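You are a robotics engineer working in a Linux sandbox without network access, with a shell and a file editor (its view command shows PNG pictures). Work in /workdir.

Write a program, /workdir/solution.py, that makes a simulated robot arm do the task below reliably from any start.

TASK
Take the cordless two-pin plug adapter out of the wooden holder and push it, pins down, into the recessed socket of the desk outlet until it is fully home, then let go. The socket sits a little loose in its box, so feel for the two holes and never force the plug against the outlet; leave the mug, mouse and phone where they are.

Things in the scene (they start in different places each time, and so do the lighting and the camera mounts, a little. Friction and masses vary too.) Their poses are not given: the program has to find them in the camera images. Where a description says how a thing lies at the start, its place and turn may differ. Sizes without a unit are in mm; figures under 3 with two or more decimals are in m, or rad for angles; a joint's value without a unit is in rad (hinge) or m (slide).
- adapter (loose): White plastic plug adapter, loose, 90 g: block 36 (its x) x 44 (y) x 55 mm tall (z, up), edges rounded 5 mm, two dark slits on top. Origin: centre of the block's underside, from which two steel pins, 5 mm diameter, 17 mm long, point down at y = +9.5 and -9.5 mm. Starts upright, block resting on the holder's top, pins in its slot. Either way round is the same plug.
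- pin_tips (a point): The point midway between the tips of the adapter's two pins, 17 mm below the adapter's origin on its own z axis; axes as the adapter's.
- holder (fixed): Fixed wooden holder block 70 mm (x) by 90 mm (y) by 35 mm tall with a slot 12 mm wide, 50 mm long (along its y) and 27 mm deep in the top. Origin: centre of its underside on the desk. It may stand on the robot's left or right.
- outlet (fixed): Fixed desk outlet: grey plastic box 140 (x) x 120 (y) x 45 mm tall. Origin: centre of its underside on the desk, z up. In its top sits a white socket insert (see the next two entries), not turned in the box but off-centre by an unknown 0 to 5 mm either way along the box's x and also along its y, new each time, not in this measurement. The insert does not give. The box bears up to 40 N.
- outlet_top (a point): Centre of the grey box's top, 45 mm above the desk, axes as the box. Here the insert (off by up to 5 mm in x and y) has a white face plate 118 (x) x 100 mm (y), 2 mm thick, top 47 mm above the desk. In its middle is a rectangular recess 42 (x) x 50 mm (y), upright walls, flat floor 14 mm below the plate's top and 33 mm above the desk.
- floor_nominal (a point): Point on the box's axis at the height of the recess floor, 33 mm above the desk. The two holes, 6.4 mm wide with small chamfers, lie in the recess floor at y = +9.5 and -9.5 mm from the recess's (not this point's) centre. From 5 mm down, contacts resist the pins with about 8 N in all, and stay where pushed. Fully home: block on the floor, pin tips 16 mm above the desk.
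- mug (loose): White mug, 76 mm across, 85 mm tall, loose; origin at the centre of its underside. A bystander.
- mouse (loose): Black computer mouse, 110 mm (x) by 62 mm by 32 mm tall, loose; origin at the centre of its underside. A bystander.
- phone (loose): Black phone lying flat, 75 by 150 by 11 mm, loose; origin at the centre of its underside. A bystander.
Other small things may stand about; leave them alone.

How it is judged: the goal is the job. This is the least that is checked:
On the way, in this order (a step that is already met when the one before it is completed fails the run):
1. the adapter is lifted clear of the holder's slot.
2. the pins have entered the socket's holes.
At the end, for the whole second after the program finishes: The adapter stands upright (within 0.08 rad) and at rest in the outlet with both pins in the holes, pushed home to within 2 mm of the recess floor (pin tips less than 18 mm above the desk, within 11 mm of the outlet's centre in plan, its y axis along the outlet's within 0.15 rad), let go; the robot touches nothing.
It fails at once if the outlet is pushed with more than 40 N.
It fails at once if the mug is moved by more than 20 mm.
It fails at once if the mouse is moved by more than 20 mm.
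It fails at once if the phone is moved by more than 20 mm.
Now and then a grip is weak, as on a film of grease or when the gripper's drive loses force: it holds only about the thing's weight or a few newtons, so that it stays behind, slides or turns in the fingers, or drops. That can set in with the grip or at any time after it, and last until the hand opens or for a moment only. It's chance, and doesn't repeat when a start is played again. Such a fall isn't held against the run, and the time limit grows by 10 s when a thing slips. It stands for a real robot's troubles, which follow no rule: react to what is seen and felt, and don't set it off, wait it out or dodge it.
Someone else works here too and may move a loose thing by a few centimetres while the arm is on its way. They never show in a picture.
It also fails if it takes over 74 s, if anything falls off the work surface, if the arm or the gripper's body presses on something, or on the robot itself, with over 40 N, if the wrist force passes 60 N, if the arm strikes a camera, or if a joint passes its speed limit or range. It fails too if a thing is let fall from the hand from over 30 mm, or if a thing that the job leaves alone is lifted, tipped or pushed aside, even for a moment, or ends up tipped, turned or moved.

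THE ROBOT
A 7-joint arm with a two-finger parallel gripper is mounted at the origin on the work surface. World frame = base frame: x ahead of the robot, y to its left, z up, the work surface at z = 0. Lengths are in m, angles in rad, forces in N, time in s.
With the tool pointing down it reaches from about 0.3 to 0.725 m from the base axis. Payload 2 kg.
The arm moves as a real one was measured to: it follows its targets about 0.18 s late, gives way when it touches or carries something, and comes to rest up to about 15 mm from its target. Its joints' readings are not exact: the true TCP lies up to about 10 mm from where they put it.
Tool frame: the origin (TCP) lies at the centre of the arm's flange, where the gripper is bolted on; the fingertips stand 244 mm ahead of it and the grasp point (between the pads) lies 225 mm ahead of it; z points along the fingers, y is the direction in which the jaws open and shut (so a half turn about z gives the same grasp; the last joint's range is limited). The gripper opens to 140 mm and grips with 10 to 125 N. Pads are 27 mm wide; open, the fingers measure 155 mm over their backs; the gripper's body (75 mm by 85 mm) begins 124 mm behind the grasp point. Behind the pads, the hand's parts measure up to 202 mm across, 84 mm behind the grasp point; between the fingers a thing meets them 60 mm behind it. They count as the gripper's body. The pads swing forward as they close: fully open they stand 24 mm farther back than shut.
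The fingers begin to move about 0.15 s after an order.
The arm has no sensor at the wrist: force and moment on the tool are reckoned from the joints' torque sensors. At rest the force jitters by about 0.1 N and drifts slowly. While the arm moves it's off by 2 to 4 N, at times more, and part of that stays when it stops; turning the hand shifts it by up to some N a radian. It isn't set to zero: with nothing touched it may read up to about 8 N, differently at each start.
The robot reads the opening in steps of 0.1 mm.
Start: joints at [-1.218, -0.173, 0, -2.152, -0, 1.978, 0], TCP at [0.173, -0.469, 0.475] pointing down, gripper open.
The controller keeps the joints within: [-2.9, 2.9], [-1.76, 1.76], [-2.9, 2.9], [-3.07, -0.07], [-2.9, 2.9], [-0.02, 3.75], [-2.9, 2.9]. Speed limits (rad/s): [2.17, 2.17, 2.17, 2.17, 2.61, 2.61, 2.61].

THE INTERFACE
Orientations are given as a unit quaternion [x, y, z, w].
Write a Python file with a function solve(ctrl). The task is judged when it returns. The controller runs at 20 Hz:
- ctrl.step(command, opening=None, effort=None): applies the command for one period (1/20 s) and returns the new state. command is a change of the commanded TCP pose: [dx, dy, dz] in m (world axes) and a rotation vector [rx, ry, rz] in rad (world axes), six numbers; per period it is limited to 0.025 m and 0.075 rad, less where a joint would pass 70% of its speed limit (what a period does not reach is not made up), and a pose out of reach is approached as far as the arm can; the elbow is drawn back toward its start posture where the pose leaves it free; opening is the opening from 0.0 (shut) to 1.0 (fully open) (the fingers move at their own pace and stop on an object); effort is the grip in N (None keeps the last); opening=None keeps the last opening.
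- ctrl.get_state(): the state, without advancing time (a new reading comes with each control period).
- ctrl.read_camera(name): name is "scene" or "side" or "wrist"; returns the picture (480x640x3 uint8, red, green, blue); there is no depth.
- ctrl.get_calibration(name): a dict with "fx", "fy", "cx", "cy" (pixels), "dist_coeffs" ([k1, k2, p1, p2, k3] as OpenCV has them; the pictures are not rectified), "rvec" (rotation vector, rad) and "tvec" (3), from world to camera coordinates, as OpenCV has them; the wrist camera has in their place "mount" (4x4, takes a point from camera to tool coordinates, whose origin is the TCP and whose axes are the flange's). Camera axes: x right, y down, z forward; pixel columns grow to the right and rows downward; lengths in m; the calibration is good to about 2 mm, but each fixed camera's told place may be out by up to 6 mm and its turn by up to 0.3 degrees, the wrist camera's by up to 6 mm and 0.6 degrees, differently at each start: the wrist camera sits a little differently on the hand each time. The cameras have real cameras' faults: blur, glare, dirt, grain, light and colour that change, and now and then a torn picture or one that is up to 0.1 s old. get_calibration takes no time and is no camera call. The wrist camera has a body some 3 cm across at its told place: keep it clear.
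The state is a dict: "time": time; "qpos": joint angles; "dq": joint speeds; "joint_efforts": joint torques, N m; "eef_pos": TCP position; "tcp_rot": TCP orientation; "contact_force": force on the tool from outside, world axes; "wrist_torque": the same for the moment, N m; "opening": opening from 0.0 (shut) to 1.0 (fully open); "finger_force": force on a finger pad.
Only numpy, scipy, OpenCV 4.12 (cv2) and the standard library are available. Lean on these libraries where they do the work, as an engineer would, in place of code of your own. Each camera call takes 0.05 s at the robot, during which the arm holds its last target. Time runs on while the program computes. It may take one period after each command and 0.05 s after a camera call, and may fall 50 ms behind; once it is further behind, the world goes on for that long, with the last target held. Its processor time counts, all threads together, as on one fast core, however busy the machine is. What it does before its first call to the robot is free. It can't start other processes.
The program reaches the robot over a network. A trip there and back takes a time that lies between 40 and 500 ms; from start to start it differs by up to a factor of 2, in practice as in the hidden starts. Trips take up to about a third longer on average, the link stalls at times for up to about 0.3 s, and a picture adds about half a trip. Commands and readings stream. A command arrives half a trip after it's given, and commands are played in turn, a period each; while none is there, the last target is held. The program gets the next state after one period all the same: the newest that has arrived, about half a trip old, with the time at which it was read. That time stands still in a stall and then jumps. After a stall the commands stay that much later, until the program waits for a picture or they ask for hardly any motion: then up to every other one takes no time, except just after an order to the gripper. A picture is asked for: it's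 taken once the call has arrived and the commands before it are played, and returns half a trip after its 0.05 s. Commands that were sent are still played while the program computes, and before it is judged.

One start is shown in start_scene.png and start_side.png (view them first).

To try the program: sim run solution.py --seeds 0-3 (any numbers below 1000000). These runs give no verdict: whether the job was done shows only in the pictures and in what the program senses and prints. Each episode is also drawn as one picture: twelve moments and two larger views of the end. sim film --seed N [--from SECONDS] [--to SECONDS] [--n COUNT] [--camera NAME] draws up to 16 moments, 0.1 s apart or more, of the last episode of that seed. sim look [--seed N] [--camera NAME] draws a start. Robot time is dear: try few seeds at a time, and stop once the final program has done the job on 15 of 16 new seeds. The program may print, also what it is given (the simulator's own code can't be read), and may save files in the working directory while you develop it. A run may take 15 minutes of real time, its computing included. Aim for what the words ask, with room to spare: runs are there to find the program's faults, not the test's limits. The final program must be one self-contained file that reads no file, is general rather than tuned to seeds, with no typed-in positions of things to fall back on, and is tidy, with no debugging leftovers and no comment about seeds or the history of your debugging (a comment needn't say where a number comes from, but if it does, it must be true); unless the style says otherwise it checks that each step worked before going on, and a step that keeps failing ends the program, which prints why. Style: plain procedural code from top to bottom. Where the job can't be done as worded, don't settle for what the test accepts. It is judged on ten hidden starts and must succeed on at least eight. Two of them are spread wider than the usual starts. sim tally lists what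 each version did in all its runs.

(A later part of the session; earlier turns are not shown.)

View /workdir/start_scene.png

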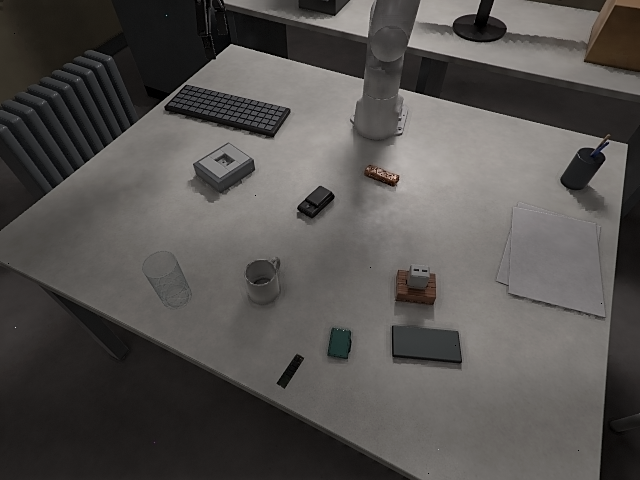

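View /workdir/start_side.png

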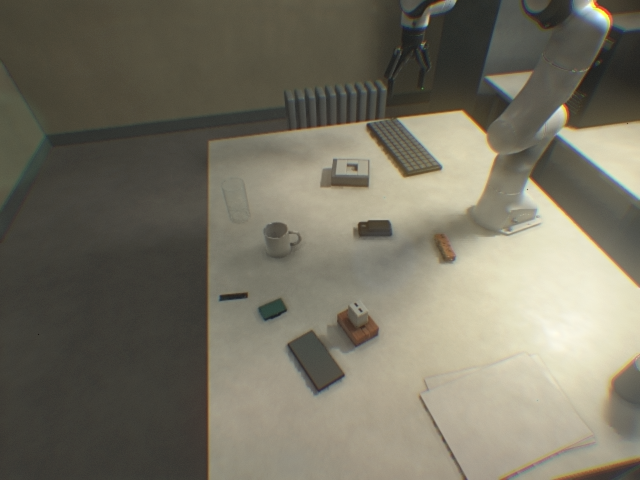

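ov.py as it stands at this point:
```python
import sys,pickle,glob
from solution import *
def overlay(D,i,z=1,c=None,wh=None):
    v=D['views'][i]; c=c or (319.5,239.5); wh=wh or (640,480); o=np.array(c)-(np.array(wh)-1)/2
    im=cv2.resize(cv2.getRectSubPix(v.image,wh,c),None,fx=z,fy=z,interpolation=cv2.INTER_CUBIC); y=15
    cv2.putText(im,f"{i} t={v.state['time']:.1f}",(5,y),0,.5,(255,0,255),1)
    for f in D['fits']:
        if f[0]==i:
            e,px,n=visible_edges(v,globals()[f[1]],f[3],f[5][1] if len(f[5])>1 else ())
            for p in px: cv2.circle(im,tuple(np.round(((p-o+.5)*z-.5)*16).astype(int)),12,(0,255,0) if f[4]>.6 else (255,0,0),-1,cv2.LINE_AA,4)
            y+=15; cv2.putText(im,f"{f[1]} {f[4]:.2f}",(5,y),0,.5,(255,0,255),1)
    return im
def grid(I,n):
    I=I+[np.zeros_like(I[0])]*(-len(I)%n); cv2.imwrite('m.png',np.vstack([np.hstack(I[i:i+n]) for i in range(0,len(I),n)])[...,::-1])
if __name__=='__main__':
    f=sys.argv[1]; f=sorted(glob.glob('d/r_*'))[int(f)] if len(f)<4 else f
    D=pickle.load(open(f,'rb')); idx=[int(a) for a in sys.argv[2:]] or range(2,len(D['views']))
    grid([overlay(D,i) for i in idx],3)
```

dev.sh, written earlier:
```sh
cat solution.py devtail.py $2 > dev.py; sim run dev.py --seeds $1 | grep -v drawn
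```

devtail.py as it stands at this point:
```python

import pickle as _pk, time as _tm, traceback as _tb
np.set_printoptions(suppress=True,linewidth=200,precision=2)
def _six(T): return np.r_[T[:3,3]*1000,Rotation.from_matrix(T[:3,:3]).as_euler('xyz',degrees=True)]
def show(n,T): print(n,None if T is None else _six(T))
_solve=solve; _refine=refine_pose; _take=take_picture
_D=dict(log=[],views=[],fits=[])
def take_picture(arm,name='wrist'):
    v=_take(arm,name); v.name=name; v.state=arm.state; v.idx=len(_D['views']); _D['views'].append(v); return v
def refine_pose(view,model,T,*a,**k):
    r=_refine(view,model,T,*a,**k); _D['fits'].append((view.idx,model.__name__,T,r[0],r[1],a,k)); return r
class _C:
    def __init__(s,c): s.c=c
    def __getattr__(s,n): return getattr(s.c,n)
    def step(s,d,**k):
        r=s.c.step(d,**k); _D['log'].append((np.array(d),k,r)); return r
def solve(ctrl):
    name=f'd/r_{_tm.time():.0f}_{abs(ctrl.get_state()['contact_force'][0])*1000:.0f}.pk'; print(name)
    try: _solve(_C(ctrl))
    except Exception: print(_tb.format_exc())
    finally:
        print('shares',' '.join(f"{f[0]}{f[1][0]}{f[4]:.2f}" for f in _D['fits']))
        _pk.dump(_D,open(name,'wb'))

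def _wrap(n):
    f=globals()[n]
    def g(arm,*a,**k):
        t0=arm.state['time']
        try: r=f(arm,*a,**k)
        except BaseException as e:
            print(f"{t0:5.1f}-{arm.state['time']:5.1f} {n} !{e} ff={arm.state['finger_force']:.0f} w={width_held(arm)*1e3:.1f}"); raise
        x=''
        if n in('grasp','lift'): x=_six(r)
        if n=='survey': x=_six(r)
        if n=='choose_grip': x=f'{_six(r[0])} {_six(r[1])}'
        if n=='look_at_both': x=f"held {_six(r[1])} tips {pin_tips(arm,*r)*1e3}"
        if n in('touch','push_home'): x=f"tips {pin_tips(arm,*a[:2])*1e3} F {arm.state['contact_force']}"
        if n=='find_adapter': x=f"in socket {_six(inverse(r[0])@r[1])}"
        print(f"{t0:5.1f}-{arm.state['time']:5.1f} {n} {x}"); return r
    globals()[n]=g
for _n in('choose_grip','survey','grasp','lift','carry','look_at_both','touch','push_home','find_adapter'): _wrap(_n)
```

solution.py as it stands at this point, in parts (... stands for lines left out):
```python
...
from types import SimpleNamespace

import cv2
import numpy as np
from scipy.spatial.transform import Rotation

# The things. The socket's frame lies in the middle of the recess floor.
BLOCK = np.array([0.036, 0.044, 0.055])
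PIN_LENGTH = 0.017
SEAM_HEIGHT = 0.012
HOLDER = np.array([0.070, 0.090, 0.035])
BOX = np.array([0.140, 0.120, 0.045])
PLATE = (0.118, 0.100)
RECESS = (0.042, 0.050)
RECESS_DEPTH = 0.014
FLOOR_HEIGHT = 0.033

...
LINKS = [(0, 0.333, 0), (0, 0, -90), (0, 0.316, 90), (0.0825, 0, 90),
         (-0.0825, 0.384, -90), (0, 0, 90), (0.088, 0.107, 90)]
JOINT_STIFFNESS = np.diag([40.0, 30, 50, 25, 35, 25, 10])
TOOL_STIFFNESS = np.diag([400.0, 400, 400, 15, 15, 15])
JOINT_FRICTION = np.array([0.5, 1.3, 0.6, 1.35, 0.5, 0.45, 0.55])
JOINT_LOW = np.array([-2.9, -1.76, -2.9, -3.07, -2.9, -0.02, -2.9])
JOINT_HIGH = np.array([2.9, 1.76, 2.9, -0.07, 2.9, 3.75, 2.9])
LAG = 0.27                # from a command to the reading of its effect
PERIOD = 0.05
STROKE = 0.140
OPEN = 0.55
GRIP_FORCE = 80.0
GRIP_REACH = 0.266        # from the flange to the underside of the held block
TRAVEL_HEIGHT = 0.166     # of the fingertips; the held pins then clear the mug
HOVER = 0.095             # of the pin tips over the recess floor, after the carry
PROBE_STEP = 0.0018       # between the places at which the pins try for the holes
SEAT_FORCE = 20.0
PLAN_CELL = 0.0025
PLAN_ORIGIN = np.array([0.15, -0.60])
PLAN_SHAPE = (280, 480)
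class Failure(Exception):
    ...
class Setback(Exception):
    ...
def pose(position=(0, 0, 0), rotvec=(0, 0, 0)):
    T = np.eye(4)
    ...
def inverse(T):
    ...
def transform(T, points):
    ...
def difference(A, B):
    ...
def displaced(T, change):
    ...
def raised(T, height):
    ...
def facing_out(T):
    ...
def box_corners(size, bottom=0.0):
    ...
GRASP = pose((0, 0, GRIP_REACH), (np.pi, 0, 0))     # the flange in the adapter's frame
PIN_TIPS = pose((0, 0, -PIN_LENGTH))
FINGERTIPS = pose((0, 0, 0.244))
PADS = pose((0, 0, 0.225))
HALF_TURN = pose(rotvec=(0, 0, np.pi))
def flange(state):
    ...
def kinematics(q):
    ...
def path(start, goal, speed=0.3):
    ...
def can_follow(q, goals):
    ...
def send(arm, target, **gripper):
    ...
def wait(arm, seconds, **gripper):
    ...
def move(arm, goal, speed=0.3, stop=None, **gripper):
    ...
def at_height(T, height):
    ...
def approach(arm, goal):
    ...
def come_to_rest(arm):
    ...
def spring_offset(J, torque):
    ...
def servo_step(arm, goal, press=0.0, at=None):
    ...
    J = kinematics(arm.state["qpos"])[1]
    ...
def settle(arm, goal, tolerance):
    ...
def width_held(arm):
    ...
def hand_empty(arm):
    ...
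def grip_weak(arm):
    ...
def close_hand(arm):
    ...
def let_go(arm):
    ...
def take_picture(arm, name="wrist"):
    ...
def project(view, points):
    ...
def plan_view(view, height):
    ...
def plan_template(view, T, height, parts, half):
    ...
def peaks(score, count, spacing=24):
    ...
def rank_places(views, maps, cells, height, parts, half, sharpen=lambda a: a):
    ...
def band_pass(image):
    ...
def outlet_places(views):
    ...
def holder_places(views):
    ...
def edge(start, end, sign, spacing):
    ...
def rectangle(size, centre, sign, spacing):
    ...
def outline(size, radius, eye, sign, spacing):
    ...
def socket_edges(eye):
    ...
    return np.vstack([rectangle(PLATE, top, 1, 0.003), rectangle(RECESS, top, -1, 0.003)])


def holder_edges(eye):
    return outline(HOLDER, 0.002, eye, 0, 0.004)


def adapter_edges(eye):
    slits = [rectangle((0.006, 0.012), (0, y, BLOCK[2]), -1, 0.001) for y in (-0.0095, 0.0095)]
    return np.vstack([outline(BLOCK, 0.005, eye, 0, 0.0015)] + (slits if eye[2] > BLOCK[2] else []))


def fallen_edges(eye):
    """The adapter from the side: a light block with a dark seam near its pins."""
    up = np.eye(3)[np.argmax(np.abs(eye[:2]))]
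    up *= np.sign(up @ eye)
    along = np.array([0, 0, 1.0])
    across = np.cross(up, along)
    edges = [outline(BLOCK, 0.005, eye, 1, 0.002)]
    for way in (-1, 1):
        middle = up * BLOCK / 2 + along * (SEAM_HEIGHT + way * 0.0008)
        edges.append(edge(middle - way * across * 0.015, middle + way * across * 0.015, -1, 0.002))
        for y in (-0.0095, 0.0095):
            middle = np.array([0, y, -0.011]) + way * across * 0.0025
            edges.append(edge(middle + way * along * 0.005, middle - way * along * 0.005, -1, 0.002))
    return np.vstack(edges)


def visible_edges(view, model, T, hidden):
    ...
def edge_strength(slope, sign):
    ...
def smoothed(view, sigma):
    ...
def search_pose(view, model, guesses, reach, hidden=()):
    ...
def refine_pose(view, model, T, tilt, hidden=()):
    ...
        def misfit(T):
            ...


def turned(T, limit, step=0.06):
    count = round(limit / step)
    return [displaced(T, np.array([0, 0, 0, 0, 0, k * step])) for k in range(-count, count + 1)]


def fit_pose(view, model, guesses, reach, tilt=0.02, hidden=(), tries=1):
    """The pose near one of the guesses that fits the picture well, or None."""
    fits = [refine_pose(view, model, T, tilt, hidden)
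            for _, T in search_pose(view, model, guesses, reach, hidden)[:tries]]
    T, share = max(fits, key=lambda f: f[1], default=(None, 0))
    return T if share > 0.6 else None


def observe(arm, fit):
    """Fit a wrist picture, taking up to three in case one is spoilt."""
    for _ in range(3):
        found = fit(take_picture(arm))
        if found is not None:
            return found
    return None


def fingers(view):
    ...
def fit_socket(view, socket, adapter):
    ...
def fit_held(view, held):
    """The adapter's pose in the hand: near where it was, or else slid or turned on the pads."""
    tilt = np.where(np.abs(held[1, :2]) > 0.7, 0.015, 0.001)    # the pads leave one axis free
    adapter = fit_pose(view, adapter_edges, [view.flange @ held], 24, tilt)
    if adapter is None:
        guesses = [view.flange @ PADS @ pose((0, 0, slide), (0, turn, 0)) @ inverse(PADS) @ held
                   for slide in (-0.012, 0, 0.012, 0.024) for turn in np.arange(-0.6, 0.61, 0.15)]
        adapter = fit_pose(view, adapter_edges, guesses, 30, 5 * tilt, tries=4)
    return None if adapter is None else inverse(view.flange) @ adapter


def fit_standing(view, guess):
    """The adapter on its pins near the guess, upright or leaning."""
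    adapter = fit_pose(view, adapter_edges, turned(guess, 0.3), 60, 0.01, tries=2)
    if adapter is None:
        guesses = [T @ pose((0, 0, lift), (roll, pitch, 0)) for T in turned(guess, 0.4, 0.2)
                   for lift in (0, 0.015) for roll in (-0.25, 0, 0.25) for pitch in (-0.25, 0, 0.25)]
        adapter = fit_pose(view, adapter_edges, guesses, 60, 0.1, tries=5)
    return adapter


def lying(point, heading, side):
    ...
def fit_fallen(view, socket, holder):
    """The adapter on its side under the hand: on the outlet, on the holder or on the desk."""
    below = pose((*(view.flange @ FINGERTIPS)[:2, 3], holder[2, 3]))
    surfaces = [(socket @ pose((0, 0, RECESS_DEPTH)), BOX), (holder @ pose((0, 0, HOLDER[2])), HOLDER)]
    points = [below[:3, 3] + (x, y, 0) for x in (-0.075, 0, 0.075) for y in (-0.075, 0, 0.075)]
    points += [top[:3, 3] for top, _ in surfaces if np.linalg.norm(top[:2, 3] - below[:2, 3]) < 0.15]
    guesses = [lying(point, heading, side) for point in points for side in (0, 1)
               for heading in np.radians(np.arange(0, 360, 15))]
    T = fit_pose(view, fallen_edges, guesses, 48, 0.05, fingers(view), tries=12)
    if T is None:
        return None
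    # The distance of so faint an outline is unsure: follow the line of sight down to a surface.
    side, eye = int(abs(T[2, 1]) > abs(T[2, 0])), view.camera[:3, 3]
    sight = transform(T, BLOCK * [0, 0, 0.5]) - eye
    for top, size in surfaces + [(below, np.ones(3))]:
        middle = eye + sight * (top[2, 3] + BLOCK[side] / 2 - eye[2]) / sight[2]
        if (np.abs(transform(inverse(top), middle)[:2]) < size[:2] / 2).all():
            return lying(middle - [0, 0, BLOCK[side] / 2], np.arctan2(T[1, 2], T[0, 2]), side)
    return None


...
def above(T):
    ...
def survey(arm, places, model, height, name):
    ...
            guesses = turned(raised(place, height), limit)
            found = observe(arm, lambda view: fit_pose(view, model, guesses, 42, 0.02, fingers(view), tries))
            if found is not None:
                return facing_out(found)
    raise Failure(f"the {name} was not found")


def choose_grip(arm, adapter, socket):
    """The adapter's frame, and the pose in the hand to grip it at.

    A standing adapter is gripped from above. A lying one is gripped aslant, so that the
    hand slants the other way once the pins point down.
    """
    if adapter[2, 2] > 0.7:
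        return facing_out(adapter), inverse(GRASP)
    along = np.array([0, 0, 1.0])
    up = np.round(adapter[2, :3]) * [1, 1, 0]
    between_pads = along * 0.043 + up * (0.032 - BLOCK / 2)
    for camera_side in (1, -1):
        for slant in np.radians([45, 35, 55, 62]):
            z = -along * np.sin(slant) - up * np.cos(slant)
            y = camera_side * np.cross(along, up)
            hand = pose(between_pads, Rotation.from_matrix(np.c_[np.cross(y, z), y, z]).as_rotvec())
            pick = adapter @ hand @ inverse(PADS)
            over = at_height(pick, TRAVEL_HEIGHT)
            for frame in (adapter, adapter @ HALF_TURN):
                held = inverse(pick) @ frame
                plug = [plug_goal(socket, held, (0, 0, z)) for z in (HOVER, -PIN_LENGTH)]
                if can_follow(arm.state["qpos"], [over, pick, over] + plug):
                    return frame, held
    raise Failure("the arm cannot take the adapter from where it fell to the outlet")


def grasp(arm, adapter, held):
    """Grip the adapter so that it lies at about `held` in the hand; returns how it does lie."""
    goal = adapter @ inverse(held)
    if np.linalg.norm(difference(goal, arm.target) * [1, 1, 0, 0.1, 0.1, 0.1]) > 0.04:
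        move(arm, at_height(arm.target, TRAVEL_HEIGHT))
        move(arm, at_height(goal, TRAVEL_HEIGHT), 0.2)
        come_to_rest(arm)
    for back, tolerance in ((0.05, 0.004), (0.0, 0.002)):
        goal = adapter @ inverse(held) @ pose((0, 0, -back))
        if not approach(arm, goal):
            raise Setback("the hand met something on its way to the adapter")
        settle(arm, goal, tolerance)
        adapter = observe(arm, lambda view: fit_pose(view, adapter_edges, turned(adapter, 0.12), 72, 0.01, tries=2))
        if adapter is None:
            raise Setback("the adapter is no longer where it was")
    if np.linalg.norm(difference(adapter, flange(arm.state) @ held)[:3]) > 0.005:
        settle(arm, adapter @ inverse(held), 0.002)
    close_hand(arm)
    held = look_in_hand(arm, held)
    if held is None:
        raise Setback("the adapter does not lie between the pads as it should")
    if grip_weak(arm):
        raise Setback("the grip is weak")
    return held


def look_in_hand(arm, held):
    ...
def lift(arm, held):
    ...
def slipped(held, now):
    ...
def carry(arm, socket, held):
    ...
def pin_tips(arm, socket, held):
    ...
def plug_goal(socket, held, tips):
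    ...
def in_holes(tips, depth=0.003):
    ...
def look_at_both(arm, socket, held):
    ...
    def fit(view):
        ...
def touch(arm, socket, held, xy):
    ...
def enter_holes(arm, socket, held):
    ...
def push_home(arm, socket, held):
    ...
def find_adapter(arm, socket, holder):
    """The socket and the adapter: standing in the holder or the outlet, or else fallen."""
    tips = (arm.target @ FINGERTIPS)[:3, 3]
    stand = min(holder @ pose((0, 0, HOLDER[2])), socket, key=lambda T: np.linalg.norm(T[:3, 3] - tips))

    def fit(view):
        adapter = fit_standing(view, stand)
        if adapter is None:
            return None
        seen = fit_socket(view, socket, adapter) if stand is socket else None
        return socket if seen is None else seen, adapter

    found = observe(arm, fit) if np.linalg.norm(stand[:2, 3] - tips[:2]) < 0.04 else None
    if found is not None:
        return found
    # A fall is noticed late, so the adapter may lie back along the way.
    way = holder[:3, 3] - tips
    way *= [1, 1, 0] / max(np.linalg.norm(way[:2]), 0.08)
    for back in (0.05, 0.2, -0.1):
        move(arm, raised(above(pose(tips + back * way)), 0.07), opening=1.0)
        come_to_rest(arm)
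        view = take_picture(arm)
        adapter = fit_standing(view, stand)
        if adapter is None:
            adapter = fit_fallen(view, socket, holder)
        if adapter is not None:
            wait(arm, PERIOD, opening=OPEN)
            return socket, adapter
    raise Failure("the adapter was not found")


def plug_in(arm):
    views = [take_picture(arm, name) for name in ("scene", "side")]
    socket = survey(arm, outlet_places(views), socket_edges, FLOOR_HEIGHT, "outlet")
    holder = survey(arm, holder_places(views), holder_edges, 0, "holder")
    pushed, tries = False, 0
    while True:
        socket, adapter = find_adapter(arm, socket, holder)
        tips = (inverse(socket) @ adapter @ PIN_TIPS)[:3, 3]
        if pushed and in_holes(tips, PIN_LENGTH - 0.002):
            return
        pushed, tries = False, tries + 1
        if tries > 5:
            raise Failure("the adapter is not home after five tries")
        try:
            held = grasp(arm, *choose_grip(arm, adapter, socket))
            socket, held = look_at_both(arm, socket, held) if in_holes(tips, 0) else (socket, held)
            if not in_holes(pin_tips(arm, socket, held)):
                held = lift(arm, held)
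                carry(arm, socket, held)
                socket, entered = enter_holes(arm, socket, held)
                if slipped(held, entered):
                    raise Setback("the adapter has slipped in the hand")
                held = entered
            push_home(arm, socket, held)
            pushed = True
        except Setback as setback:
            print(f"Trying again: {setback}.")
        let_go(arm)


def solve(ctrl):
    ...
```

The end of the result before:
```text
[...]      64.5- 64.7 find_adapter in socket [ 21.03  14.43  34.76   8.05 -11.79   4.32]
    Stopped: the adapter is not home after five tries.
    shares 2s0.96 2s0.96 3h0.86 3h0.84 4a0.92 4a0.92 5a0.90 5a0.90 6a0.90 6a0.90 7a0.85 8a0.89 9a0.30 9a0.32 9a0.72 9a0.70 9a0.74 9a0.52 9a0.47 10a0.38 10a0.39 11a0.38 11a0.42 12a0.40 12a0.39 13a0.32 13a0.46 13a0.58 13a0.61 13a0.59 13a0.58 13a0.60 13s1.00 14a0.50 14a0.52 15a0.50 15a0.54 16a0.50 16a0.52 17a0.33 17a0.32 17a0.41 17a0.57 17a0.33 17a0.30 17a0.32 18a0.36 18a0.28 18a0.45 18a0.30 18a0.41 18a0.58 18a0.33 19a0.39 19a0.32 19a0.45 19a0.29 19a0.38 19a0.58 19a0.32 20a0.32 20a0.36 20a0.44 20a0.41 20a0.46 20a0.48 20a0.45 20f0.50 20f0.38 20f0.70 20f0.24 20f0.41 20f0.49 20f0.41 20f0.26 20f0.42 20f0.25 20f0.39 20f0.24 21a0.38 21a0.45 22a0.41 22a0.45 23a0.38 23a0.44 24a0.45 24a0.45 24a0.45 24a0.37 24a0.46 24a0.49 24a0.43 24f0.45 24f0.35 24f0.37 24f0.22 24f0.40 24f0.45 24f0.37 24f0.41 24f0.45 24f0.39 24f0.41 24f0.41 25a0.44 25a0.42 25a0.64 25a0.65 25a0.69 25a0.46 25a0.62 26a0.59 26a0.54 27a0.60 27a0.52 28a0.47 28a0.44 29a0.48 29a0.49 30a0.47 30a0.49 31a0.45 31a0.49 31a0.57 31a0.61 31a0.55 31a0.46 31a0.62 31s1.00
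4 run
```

```bash
cd /workdir; python3 - <<'E'
from ov import *
L=lambda n:pickle.load(open(f'd/r_{n}.pk','rb'))
A,B,C,D=L('1799217129_1893'),L('1799217129_3152'),L('1799217129_3073'),L('1799217130_702')
for X in(A,B,C,D):
    best={}
    for f in X['fits']:
        k=(f[0],f[1])
        if k not in best or f[4]>best[k][4]: best[k]=f
    X['fits']=list(best.values())
grid([overlay(A,9),overlay(A,14),overlay(B,9),overlay(B,13),overlay(D,9),overlay(D,20),overlay(C,11),overlay(C,13),overlay(C,15)],3)
E
```

View /workdir/m.png

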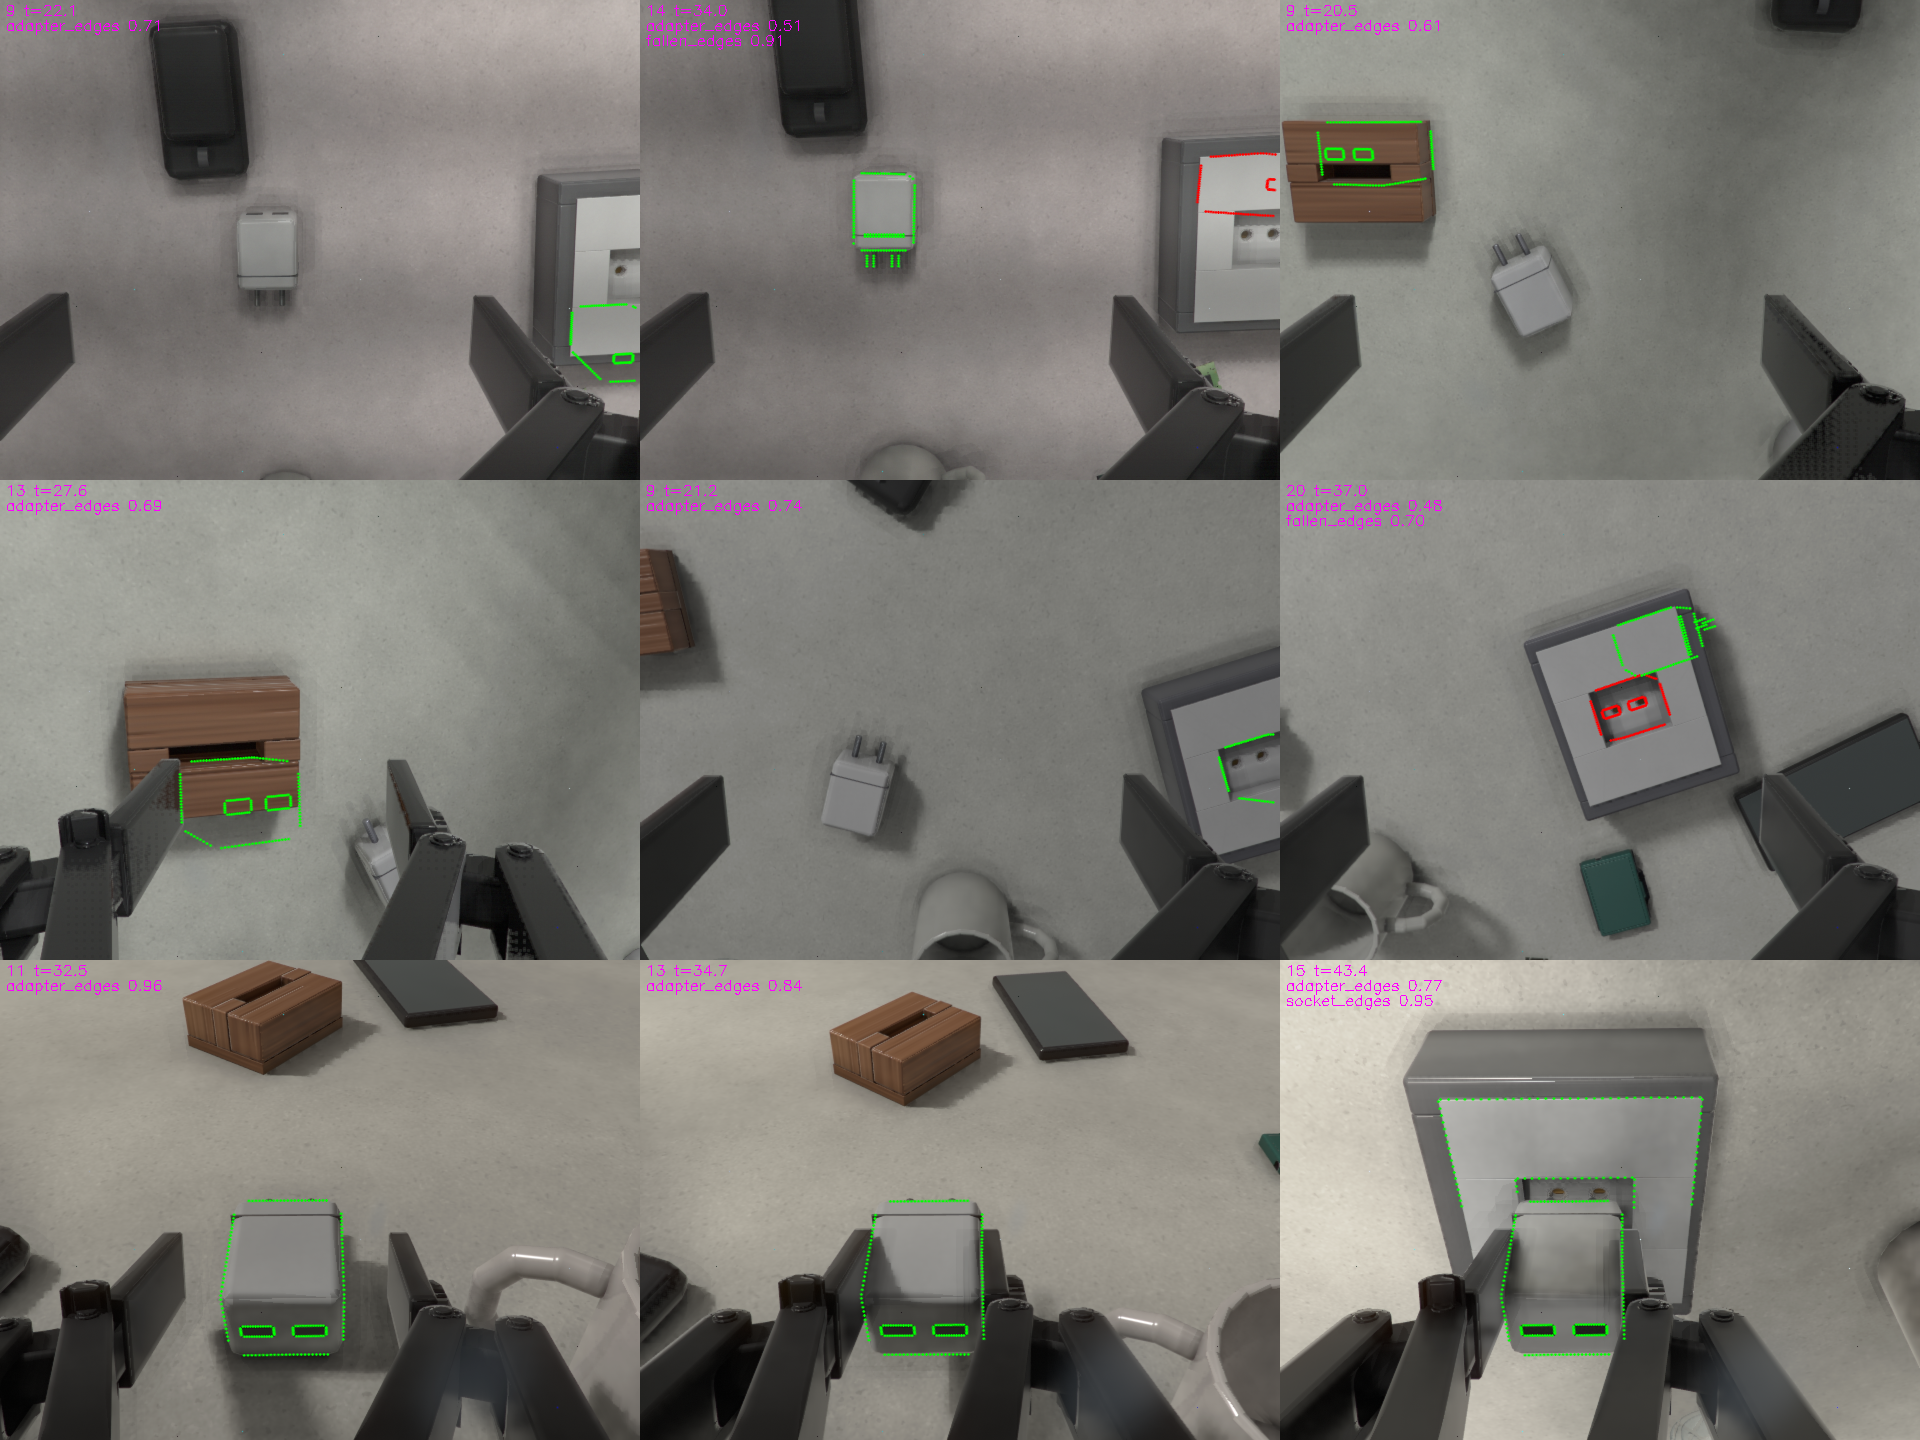

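```bash
cd /workdir; cat > feas.py <<'E'
from solution import *
import time
from multiprocessing import Pool
Q0=np.array([-1.218,-.173,0,-2.152,0,1.978,0])
def ik(T):
    q=Q0.copy()
    for t in path(kinematics(q)[0],T):
        F,J=kinematics(q); P=np.linalg.pinv(J); q=q+P@difference(t,F)+.05*(np.eye(7)-P@J)@(Q0-q)
    return q
def one(k):
    r=np.random.default_rng(k); sg=r.choice([-1,1])
    S=pose((r.uniform(.43,.6),sg*r.uniform(.06,.34),.033),(0,0,r.uniform(-.5,.5))); H=np.array([r.uniform(.38,.68),-sg*r.uniform(.1,.3),0])
    u=r.uniform(.15,.8); p=(H*(1-u)+S[:3,3]*u)*[1,1,0]; h=r.choice(4)*90+r.uniform(-25,25); side=int(h%180>45 and h%180<135 and r.random()<.6)
    A=lying(p,np.radians(h),side); arm=SimpleNamespace(state={'qpos':ik(raised(above(pose(p)),.07))}); t=time.process_time()
    try: f,held=choose_grip(arm,A,S); o=round(np.degrees(np.arcsin(min(1,-held[2,2]))))
    except Failure: o=-1
    return round(h/90)%4,side,o,time.process_time()-t
if __name__=='__main__':
    R=Pool(4).map(one,range(120))
    for h in range(4):
        for s in(0,1): print(h*90,s,sorted(r[2] for r in R if r[:2]==(h,s)))
    print(max(r[3] for r in R))
E
OMP_NUM_THREADS=1 python3 feas.py
```

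```text
0 0 [-1, -1, -1, -1, -1, -1, -1, -1, -1, -1, -1, -1, -1, -1, 45, 45, 45, 45, 45, 55, 55]
0 1 []
90 0 [-1, 45, 45, 45, 45, 45, 55, 62, 62]
90 1 [35, 45, 45, 45, 45, 45, 45, 45, 45, 45, 45, 45, 45, 45, 45, 45, 45, 55, 55]
180 0 [-1, -1, -1, -1, -1, -1, -1, -1, -1, -1, -1, -1, -1, -1, -1, -1, -1, -1, -1, -1, -1, -1, -1, -1, -1, 45, 45, 45, 45, 45, 45, 55, 62, 62, 62, 62]
180 1 []
270 0 [45, 45, 45, 45, 45, 45, 45, 45, 55, 62, 62]
270 1 [45, 45, 45, 45, 45, 45, 45, 45, 45, 45, 45, 45, 45, 45, 45, 45, 45, 45, 45, 45, 55, 55, 62, 62]
2.0878772829999996
```

```bash
cd /workdir; python3 - <<'E'
s=open('solution.py').read()
def rep(a,b):
    global s
    assert s.count(a)==1,a
    s=s.replace(a,b)
def between(a,b,new):
    global s
    i=s.index(a); j=s.index(b,i); s=s[:i]+new+s[j:]
rep(" + (slits if eye[2] > BLOCK[2] else []))"," + slits)")
between("def fit_pose(","def observe",'''def fit_pose(view, model, guesses, reach, tilt, hidden=(), tries=1, least=0.6):
    """The pose near one of the guesses that fits the picture well, or None."""
    fits = [refine_pose(view, model, T, tilt, hidden)
            for _, T in search_pose(view, model, guesses, reach, hidden)[:tries]]
    T, share = max(fits, key=lambda f: f[1], default=(None, 0))
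    return T if share > least else None


def slit_darkness(view, T):
    """Brightness of the adapter's slits over that of the face beside them, for the lighter slit."""
    points = np.array([[[x, y + dy, BLOCK[2]] for y in (-PIN_Y, PIN_Y) for dy in (-0.004, 0, 0.004)]
                       for x in (-0.006, 0, 0.006)])
    pixels = project(view, transform(T, points)).astype(np.float32)
    grey = cv2.remap(view.image, pixels, None, cv2.INTER_LINEAR, borderValue=(255, 255, 255)).mean(2) + 1
    return np.median((grey[1] / grey[::2].min(0)).reshape(2, 3), axis=1).max()


def fit_adapter(view, guesses, reach, tilt, tries=1):
    """An outline alone is easily mistaken, so the two slits have to show as well."""
    T = fit_pose(view, adapter_edges, guesses, reach, tilt, tries=tries)
    return T if T is not None and slit_darkness(view, T) < 0.75 else None


''')
s=s.replace("fit_pose(view, adapter_edges, [","fit_adapter(view, [").replace("fit_pose(view, adapter_edges, turned","fit_adapter(view, turned")
s=s.replace("adapter = fit_pose(view, adapter_edges, guesses","adapter = fit_adapter(view, guesses")
s=s.replace("(-0.0095, 0.0095)","(-PIN_Y, PIN_Y)")
rep("PIN_LENGTH = 0.017\n","PIN_LENGTH = 0.017\nPIN_Y = 0.0095\n")
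rep("fingers(view), tries=12)","fingers(view), tries=12, least=0.78)")
rep('''    way = holder[:3, 3] - tips
    way *= [1, 1, 0] / max(np.linalg.norm(way[:2]), 0.08)
''','''    way = (holder[:3, 3] - socket[:3, 3]) * [1, 1, 0]
    way /= np.linalg.norm(way)
''')
rep('''        view = take_picture(arm)
        adapter = fit_standing(view, stand)
        if adapter is None:
            adapter = fit_fallen(view, socket, holder)
''','''        view = take_picture(arm)
        adapter = fit_fallen(view, socket, holder)
        if adapter is None:
            adapter = fit_standing(view, stand)
''')
rep("for back in (0.05, 0.2, -0.1):","for back in (0.04, 0.18, -0.1):")
between("def choose_grip","def grasp(",'''def slanted_pick(adapter, slant, way_round):
    """The flange pose that grips a lying adapter, the hand leaning back over its top end."""
    along = np.array([0, 0, 1.0])
    up = np.round(adapter[2, :3]) * [1, 1, 0]
    y = way_round * np.cross(along, up)
    z = -along * np.sin(slant) - up * np.cos(slant)
    between_pads = along * (0.043 if slant else BLOCK[2] / 2) + up * (0.032 - BLOCK / 2)
    hand = pose(between_pads, Rotation.from_matrix(np.c_[np.cross(y, z), y, z]).as_rotvec())
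    return adapter @ hand @ inverse(PADS)


def choose_grip(arm, adapter, socket):
    """The adapter's frame and the pose in the hand to grip it at, or None if out of reach.

    A standing adapter is gripped from above. A lying one is gripped aslant, so that the
    hand slants the other way once the pins point down.
    """
    if adapter[2, 2] > 0.7:
        return facing_out(adapter), inverse(GRASP)
    for way_round in (1, -1):
        for slant in np.radians([45, 54, 62]):
            pick = slanted_pick(adapter, slant, way_round)
            over = at_height(pick, TRAVEL_HEIGHT)
            for frame in (adapter, adapter @ HALF_TURN):
                held = inverse(pick) @ frame
                plug = [plug_goal(socket, held, (0, 0, z)) for z in (HOVER, -PIN_LENGTH)]
                if can_follow(arm.state["qpos"], [over, pick, over] + plug):
                    return frame, held
    return None


def turn_sideways(arm, adapter, things):
    """Turn a lying adapter to point left or right, at the nearer thing, so that there is room behind."""
    nearer = min(things, key=lambda T: np.linalg.norm(T[:3, 3] - adapter[:3, 3]))
    pins = -adapter[:2, 2]
    turn = np.sign(nearer[1, 3] - adapter[1, 3]) * np.sign(pins[0]) * np.pi / 2 - np.arctan(pins[1] / pins[0])
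    pick = facing_out(slanted_pick(adapter, 0, 1))
    place = displaced(pick, np.array([0, 0, 0, 0, 0, turn]))
    move(arm, raised(pick, 0.08), opening=OPEN)
    if not approach(arm, raised(pick, 0.004)):
        raise Setback("the hand met something on its way to the adapter")
    settle(arm, pick, 0.003)
    close_hand(arm)
    if hand_empty(arm) or grip_weak(arm):
        raise Setback("the fallen adapter is not held")
    move(arm, raised(place, 0.02) @ pose(rotvec=(0, 0, turn)))
    move(arm, raised(place, 0.02))
    approach(arm, place)
    let_go(arm)
    return place @ inverse(pick) @ adapter


''')
rep("    move(arm, raised(place, 0.02) @ pose(rotvec=(0, 0, turn)))\n","    move(arm, raised(pick, 0.02))\n")
rep('''            held = grasp(arm, *choose_grip(arm, adapter, socket))
            socket, held = look_at_both(arm, socket, held) if in_holes(tips, 0) else (socket, held)
''','''            grip = choose_grip(arm, adapter, socket)
            if grip is None:
                grip = choose_grip(arm, turn_sideways(arm, adapter, (socket, holder)), socket)
            if grip is None:
                raise Failure("the arm cannot take the adapter from where it fell to the outlet")
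            held = grasp(arm, *grip)
            if in_holes(tips, 0):
                socket, held = look_at_both(arm, socket, held)
''')
open('solution.py','w').write(s)
E
sed -i "s/if n=='choose_grip': x/if n=='choose_grip' and r: x/; s/for _n in('choose_grip'/for _n in('turn_sideways','choose_grip'/; s/^np.set_print/import warnings; warnings.simplefilter('ignore',UserWarning)\nnp.set_print/" devtail.py
python3 - <<'E'
from ov import *
for f in sorted(glob.glob('d/r_*')+glob.glob('old/r_*')+glob.glob('drop/r_*')):
    D=pickle.load(open(f,'rb')); o={}
    for x in D['fits']:
        if x[1]=='adapter_edges' and x[4]>.6: o[x[0]]=round(float(slit_darkness(D['views'][x[0]],x[3])),2)
    print(f,o)
E
mv d/r_* drop; sh dev.sh 19-22 t_drop.py | grep -v 'survey'
```

```text
d/r_1799217129_1893.pk {4: 0.37, 5: 0.37, 6: 0.39, 7: 0.39, 8: 0.41, 9: 1.0}
d/r_1799217129_3073.pk {4: 0.34, 5: 0.35, 6: 0.38, 7: 0.42, 8: 0.4, 10: 0.44, 11: 0.51, 12: 0.51, 13: 0.57, 14: 0.28, 15: 0.28, 16: 0.29, 17: 0.31}
d/r_1799217129_3152.pk {4: 0.31, 5: 0.31, 6: 0.33, 7: 0.34, 8: 0.33, 9: 3.5, 13: 0.94}
d/r_1799217130_702.pk {4: 0.31, 5: 0.31, 6: 0.31, 7: 0.33, 8: 0.33, 9: 1.0, 13: 0.77, 25: 1.0, 27: 1.14, 31: 0.66}
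drop/r_1799216732_310.pk {4: 0.39, 5: 0.37, 6: 0.35, 7: 0.34, 8: 0.34, 9: 0.45, 10: 0.42, 11: 0.44, 12: 0.44, 13: 0.45, 14: 0.46, 15: 0.43, 16: 0.45, 17: 0.44, 18: 0.46, 19: 0.44, 20: 0.32}
drop/r_1799216830_1549.pk {4: 0.4, 5: 0.4, 6: 0.39, 7: 0.39, 8: 0.4}
drop/r_1799216830_1893.pk {4: 0.36, 5: 0.38, 6: 0.4, 7: 0.4, 8: 0.4}
drop/r_1799216830_3073.pk {4: 0.34, 5: 0.35, 6: 0.37, 7: 0.42, 8: 0.42}
drop/r_1799216830_3152.pk {4: 0.31, 5: 0.31, 6: 0.33, 7: 0.34, 8: 0.34}
old/r_1799216100.06.pk {4: 0.32, 5: 0.32, 6: 0.32, 7: 0.35, 8: 0.34, 9: 0.32, 10: 0.32, 11: 0.32, 12: 0.33}
old/r_1799216179.46.pk {4: 0.37, 5: 0.38, 6: 0.4, 7: 0.44, 8: 0.45, 9: 0.48, 10: 0.5, 11: 0.49, 12: 0.48}
old/r_1799216179.60.pk {4: 0.3, 5: 0.3, 6: 0.31, 7: 0.31, 8: 0.32, 9: 0.27, 10: 0.27, 11: 0.28, 12: 0.28}
old/r_1799216179.86.pk {4: 0.43, 5: 0.42, 6: 0.43, 7: 0.42}
old/r_1799216519.52251.pk {4: 0.39, 5: 0.37, 6: 0.36, 7: 0.34, 8: 0.35, 9: 0.39, 10: 0.4, 11: 0.38, 12: 0.32}
old/r_1799216519.52325.pk {4: 0.28, 5: 0.3, 6: 0.29, 7: 0.41, 8: 0.39, 9: 0.35, 10: 0.35, 11: 0.34, 12: 0.29}
old/r_1799216519.52687.pk {4: 0.32, 5: 0.33, 6: 0.34, 7: 0.33, 8: 0.33, 9: 0.33, 10: 0.33, 11: 0.33, 12: 0.32}
old/r_1799216566.48264.pk {4: 0.33, 5: 0.33, 6: 0.33, 7: 0.41, 8: 0.45, 9: 0.43, 10: 0.46, 11: 0.48, 12: 0.35}
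old/r_1799216570.98608.pk {4: 0.32, 5: 0.33, 6: 0.35, 7: 0.36, 8: 0.36, 9: 0.35, 10: 0.35, 11: 0.35, 12: 0.34}
seed 19: stopped at 74.00 s: out of time (74.0 s, 6.39 s of it while the program computed)
  peaks (forces smoothed over 0.04 s; joint_speed as a share of its limit): {'wrist_N': 6.92, 'joint_speed': 0.35}
  printed:
    d/r_1799217388_1893.pk
      9.7-  9.9 find_adapter in socket [-133.21 -541.33   -4.36   -0.52    1.34  -27.26]
      9.9-  9.9 choose_grip [ 425.19 -267.19   36.78   -0.68    0.18  -25.71] [   0.   -0.  266. -180.    0.    0.]
      9.9- 14.5 grasp [  -0.24    4.    266.55 -180.      0.99   -0.02]
     14.5- 16.1 lift [  -0.16    4.    266.56 -179.99    1.07   -0.02]
    Trying again: drop test.
     20.5- 27.1 find_adapter in socket [  -2.66 -377.45  -20.49 -152.24   88.82  145.13]
     27.1- 27.1 choose_grip 
     27.1- 41.6 turn_sideways 
     41.6- 41.6 choose_grip [ 564.84 -151.58   20.93  -90.     90.      0.  ] [  -7.83    0.    269.54 -180.    -28.      0.  ]
     41.6- 50.6 grasp [ -6.26   3.88 273.67 179.23 -28.     1.65]
     50.6- 52.1 lift [ -6.11   3.89 273.68 179.28 -27.79   1.54]
     52.1- 56.8 carry 
     56.8- 57.0 look_at_both held [ -6.11   3.89 273.68 179.28 -27.79   1.54] tips [ 4.2  -5.07 85.  ]
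     60.6- 60.8 look_at_both held [ -6.11   3.89 273.68 179.28 -27.79   1.54] tips [ 1.4  -1.42  3.56]
     62.3- 64.1 touch tips [ 1.31  0.81 -1.15] F [-2.64 -4.9   5.14]
     66.6- 66.7 look_at_both held [ -6.11   3.89 273.68 179.28 -27.79   1.54] tips [ 0.15 -3.23  3.41]
     66.7- 68.6 touch tips [ 0.52 -0.63 -1.07] F [-2.82 -4.41  4.99]
     70.3- 70.6 look_at_both held [ -6.11   3.89 273.68 179.28 -27.79   1.54] tips [-0.29  1.11  2.66]
     70.6- 72.4 touch tips [ 0.91  2.82 -0.75] F [-2.43 -5.67  4.8 ]
    shares 2s0.98 2s0.98 3h0.85 3h0.85 4a0.94 4a0.94 5a0.97 5a0.96 6a0.89 6a0.89 7a0.82 8a0.88 9f0.32 9f0.19 9f0.26 9f0.30 9f0.21 9f0.26 9f0.28 9f0.26 9f0.20 9f0.20 9f0.48 9f0.27 10f0.86 10f0.85 10f0.60 10f0.63 10f0.53 10f0.42 10f0.86 10f0.61 10f0.42 10f0.55 10f0.84 10f0.51 11a0.96 11a0.77 12a0.90 12a0.78 13a0.80 14a0.76 15a0.65 15s1.00 16a0.65 16s0.91 17a0.66 17s1.00 18a0.67 18s0.98
seed 20: stopped at 74.00 s: out of time (74.0 s, 3.45 s of it while the program computed)
  peaks (forces smoothed over 0.04 s; joint_speed as a share of its limit): {'wrist_N': 7.53, 'joint_speed': 0.36}
  printed:
    d/r_1799217388_3152.pk
      9.5-  9.7 find_adapter in socket [-315.93 -445.14   -0.92    0.21    1.38  -26.28]
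      9.7-  9.7 choose_grip [ 497.95 -309.85   41.44   -0.28   -0.06    1.43] [   0.   -0.  266. -180.    0.    0.]
      9.7- 14.0 grasp [ -0.51   0.59 267.49 180.     0.96  -0.4 ]
     14.0- 15.2 lift [ -0.44   0.6  267.48 179.99   1.04  -0.39]
    Trying again: drop test.
     19.0- 21.6 find_adapter in socket [-181.72 -355.35  -18.58  154.79   88.48  135.05]
     21.6- 21.6 choose_grip 
     21.6- 32.4 turn_sideways 
     32.4- 32.4 choose_grip [ 602.67 -191.75   24.63  -90.     90.      0.  ] [  -7.83    0.    269.54 -180.    -28.      0.  ]
     32.4- 42.0 grasp [ -6.72   0.62 272.85 179.8  -27.78   0.43]
     42.0- 43.3 lift [ -6.46   0.62 273.   179.84 -27.48   0.36]
     43.3- 47.5 carry 
     47.5- 47.6 look_at_both held [ -6.46   0.62 273.   179.84 -27.48   0.36] tips [  3.99 -12.75  86.54]
     51.1- 51.2 look_at_both held [ -6.46   0.62 273.   179.84 -27.48   0.36] tips [-0.43 -3.08  2.  ]
     52.7- 54.4 touch tips [ 1.66 -0.41 -2.79] F [ 2.   -4.45 -1.42]
     56.8- 57.0 look_at_both held [ -6.46   0.62 273.   179.84 -27.48   0.36] tips [-1.03 -1.69  2.61]
     57.0- 58.8 touch tips [ 1.57 -1.68 -2.14] F [-1.41 -5.46 -1.3 ]
     60.8- 60.9 look_at_both held [ -6.46   0.62 273.   179.84 -27.48   0.36] tips [-0.6   1.95  2.62]
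     60.9- 62.7 touch tips [ 1.43  2.74 -1.78] F [-2.97 -6.92  0.27]
     64.5- 64.8 look_at_both held [ -6.46   0.62 273.   179.84 -27.48   0.36] tips [-2.32  1.16  2.49]
     64.8- 66.6 touch tips [-0.33  1.74 -1.79] F [-0.1  -5.61 -0.89]
     68.6- 68.8 look_at_both held [ -6.46   0.62 273.   179.84 -27.48   0.36] tips [ 1.15 -0.57  2.96]
     68.8- 70.7 touch tips [ 3.66  1.09 -1.93] F [-2.14 -6.4  -0.68]
     72.6- 72.7 look_at_both held [ -6.46   0.62 273.   179.84 -27.48   0.36] tips [-0.62  0.41  2.39]
     72.7- 73.9 touch !ended ff=81 w=40.4
    shares 2s0.99 2s0.99 3h0.87 3h0.84 4a0.91 4a0.91 5a0.89 5a0.94 6a0.87 6a0.93 7a0.87 8a0.88 9f0.72 9f0.74 9f0.86 9f0.81 9f0.50 9f0.51 9f0.55 9f0.54 9f0.54 9f0.42 9f0.33 9f0.24 10a0.72 10a0.91 11a0.90 11a0.82 12a0.86 13a0.75 14a0.70 14s0.98 15a0.73 15s0.97 16a0.73 16s0.98 17a0.78 17s0.98 18a0.75 18s0.98 19a0.75 19s0.98 20a0.76 20s0.96
seed 21: stopped at 74.00 s: out of time (74.0 s, 5.27 s of it while the program computed)
  peaks (forces smoothed over 0.04 s; joint_speed as a share of its limit): {'wrist_N': 8.33, 'joint_speed': 0.54}
  printed:
    d/r_1799217388_3073.pk
      7.5-  7.8 find_adapter in socket [-230.12  383.25    7.01    0.36    0.41   -1.48]
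      7.8-  7.8 choose_grip [490.25 257.56  39.6   -0.05  -0.47 -23.75] [   0.   -0.  266. -180.    0.    0.]
      7.8- 13.1 grasp [  -0.81    0.35  264.82 -180.      0.48    0.07]
     13.1- 14.4 lift [ -0.86   0.33 264.71 180.     0.47   0.07]
    Trying again: drop test.
     19.2- 23.0 find_adapter in socket [-78.57 156.19 -16.74 -27.78  89.03 153.74]
     23.0- 23.0 choose_grip 
     23.0- 33.7 turn_sideways 
     33.7- 33.7 choose_grip [518.98 -28.02  19.84 -90.   -90.     0.  ] [  7.83   0.   269.54 180.    28.     0.  ]
     33.7- 44.6 grasp [  8.03   0.33 269.8  179.95  28.2   -0.11]
     44.6- 45.9 lift [  9.46   0.4  270.14 179.94  29.57  -0.14]
     45.9- 50.7 carry 
     50.7- 50.9 look_at_both held [  9.46   0.4  270.14 179.94  29.57  -0.14] tips [ 1.34  7.09 92.51]
     54.5- 54.7 look_at_both held [  9.46   0.4  270.14 179.94  29.57  -0.14] tips [ 0.85 -1.    4.55]
     54.7- 56.8 touch tips [-0.78 -0.9  -1.48] F [-4.77  2.34  1.5 ]
     58.2- 58.4 look_at_both held [  9.46   0.4  270.14 179.94  29.57  -0.14] tips [ 0.63 -0.75  3.31]
     58.4- 60.3 touch tips [-0.71 -1.75 -1.49] F [-3.27  3.2   3.79]
     61.9- 62.1 look_at_both held [  9.46   0.4  270.14 179.94  29.57  -0.14] tips [1.17 2.54 4.19]
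     62.1- 64.2 touch tips [-0.15  1.67 -1.32] F [-3.96  1.29  4.42]
     66.3- 66.5 look_at_both held [  9.46   0.4  270.14 179.94  29.57  -0.14] tips [-1.57  0.52  3.62]
     66.5- 68.5 touch tips [-3.53  0.52 -1.16] F [-2.51  2.67  3.12]
     69.8- 70.0 look_at_both held [  9.46   0.4  270.14 179.94  29.57  -0.14] tips [2.88 0.8  2.88]
     70.0- 71.8 touch tips [ 2.29 -0.03 -1.32] F [-4.85  2.49  2.36]
    shares 2s1.00 2s1.00 3h0.89 3h0.91 4a0.97 4a0.97 5a0.97 5a0.90 6a0.89 6a0.88 7a0.90 8a0.91 9f0.90 9f0.82 9f0.36 9f0.38 9f0.86 9f0.61 9f0.40 9f0.91 9f0.42 9f0.35 9f0.23 9f0.37 10a0.77 10a0.85 11a0.85 11a0.86 12a0.88 13a0.85 14a0.82 14s1.00 15a0.93 15s0.97 16a0.92 16s0.97 17a0.93 17s0.97 18a0.94 18s0.97 19a0.94 19s1.00
seed 22: ran (84.47 s, 3.75 s of it while the program computed)
  peaks (forces smoothed over 0.04 s; joint_speed as a share of its limit): {'wrist_N': 23.34, 'joint_speed': 0.31}
  printed:
    d/r_1799217388_702.pk
      9.1-  9.2 find_adapter in socket [-254.63 -405.21   -2.46    0.12    1.08  -10.17]
      9.2-  9.2 choose_grip [ 511.9  -253.4    36.3    -0.53    0.42    9.16] [   0.   -0.  266. -180.    0.    0.]
      9.2- 14.0 grasp [  0.82  -0.25 266.91 180.     0.53  -0.19]
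     14.0- 15.1 lift [  0.96  -0.24 266.96 180.     0.66  -0.18]
    Trying again: drop test.
     19.7- 22.9 find_adapter in socket [ -79.72 -199.19  -18.21  146.44   89.06  125.4 ]
     22.9- 22.9 choose_grip 
     22.9- 34.0 turn_sideways 
     34.0- 34.0 choose_grip [636.43  25.44  19.48  90.    90.     0.  ] [  -7.83   -0.    269.54 -180.    -28.      0.  ]
     34.0- 44.6 grasp [  -7.79   -0.03  271.18 -179.69  -26.95   -0.66]
     44.6- 46.1 lift [  -7.22   -0.02  271.62 -179.75  -26.42   -0.54]
     46.1- 51.1 carry 
     51.1- 51.3 look_at_both held [  -7.22   -0.02  271.62 -179.75  -26.42   -0.54] tips [ 3.46 -2.86 86.58]
     55.4- 55.7 look_at_both held [  -7.22   -0.02  271.62 -179.75  -26.42   -0.54] tips [ 0.15 -4.72  2.57]
     57.0- 58.9 touch tips [ 1.28  0.37 -1.83] F [-0.54 -4.3  -3.22]
     60.9- 61.0 look_at_both held [  -7.22   -0.02  271.62 -179.75  -26.42   -0.54] tips [-1.21 -3.27  3.52]
     61.0- 63.0 touch tips [ 1.65 -1.38 -1.27] F [-1.61 -3.12 -2.34]
     64.7- 64.8 look_at_both held [  -7.22   -0.02  271.62 -179.75  -26.42   -0.54] tips [-1.21  1.67  2.29]
     65.6- 67.5 touch tips [ 1.88  1.91 -1.4 ] F [ 1.23 -3.13 -2.35]
     69.6- 69.8 look_at_both held [  -7.22   -0.02  271.62 -179.75  -26.42   -0.54] tips [-3.14  0.13  2.4 ]
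     71.2- 73.2 touch tips [-0.28  0.31 -0.9 ] F [ 1.55 -3.55 -2.54]
     74.5- 74.6 look_at_both held [  -7.22   -0.02  271.62 -179.75  -26.42   -0.54] tips [ 1.44 -0.28  1.74]
     75.8- 77.6 touch tips [ 1.47  0.29 -4.08] F [ 1.72 -2.04 -5.13]
     77.6- 77.7 look_at_both held [  -7.22   -0.02  271.62 -179.75  -26.42   -0.54] tips [ 1.61 -0.26 -4.35]
     77.7- 80.7 push_home tips [  0.21   0.5  -19.9 ] F [-2.54 -4.58 16.53]
     82.9- 83.0 find_adapter in socket [ 2.45  0.28 -0.52 -0.13 -1.22 -0.47]
    The adapter is home.
    shares 2s0.97 2s0.96 3h0.90 3h0.90 4a0.94 4a0.94 5a0.88 5a0.88 6a0.90 6a0.90 7a0.84 8a0.89 9f0.90 9f0.73 9f0.56 9f0.54 9f0.56 9f0.53 9f0.40 9f0.90 9f0.30 9f0.34 9f0.55 9f0.57 10a0.87 10a0.77 11a0.90 11a0.68 12a0.77 13a0.80 14a0.78 14s1.00 15a0.74 15s0.95 16a0.77 16s0.95 17a0.76 17s1.00 18a0.80 18s0.92 19a0.77 19s0.96 20a0.78 20s0.94 21a0.83 21a0.87 21s0.96
4 run
```

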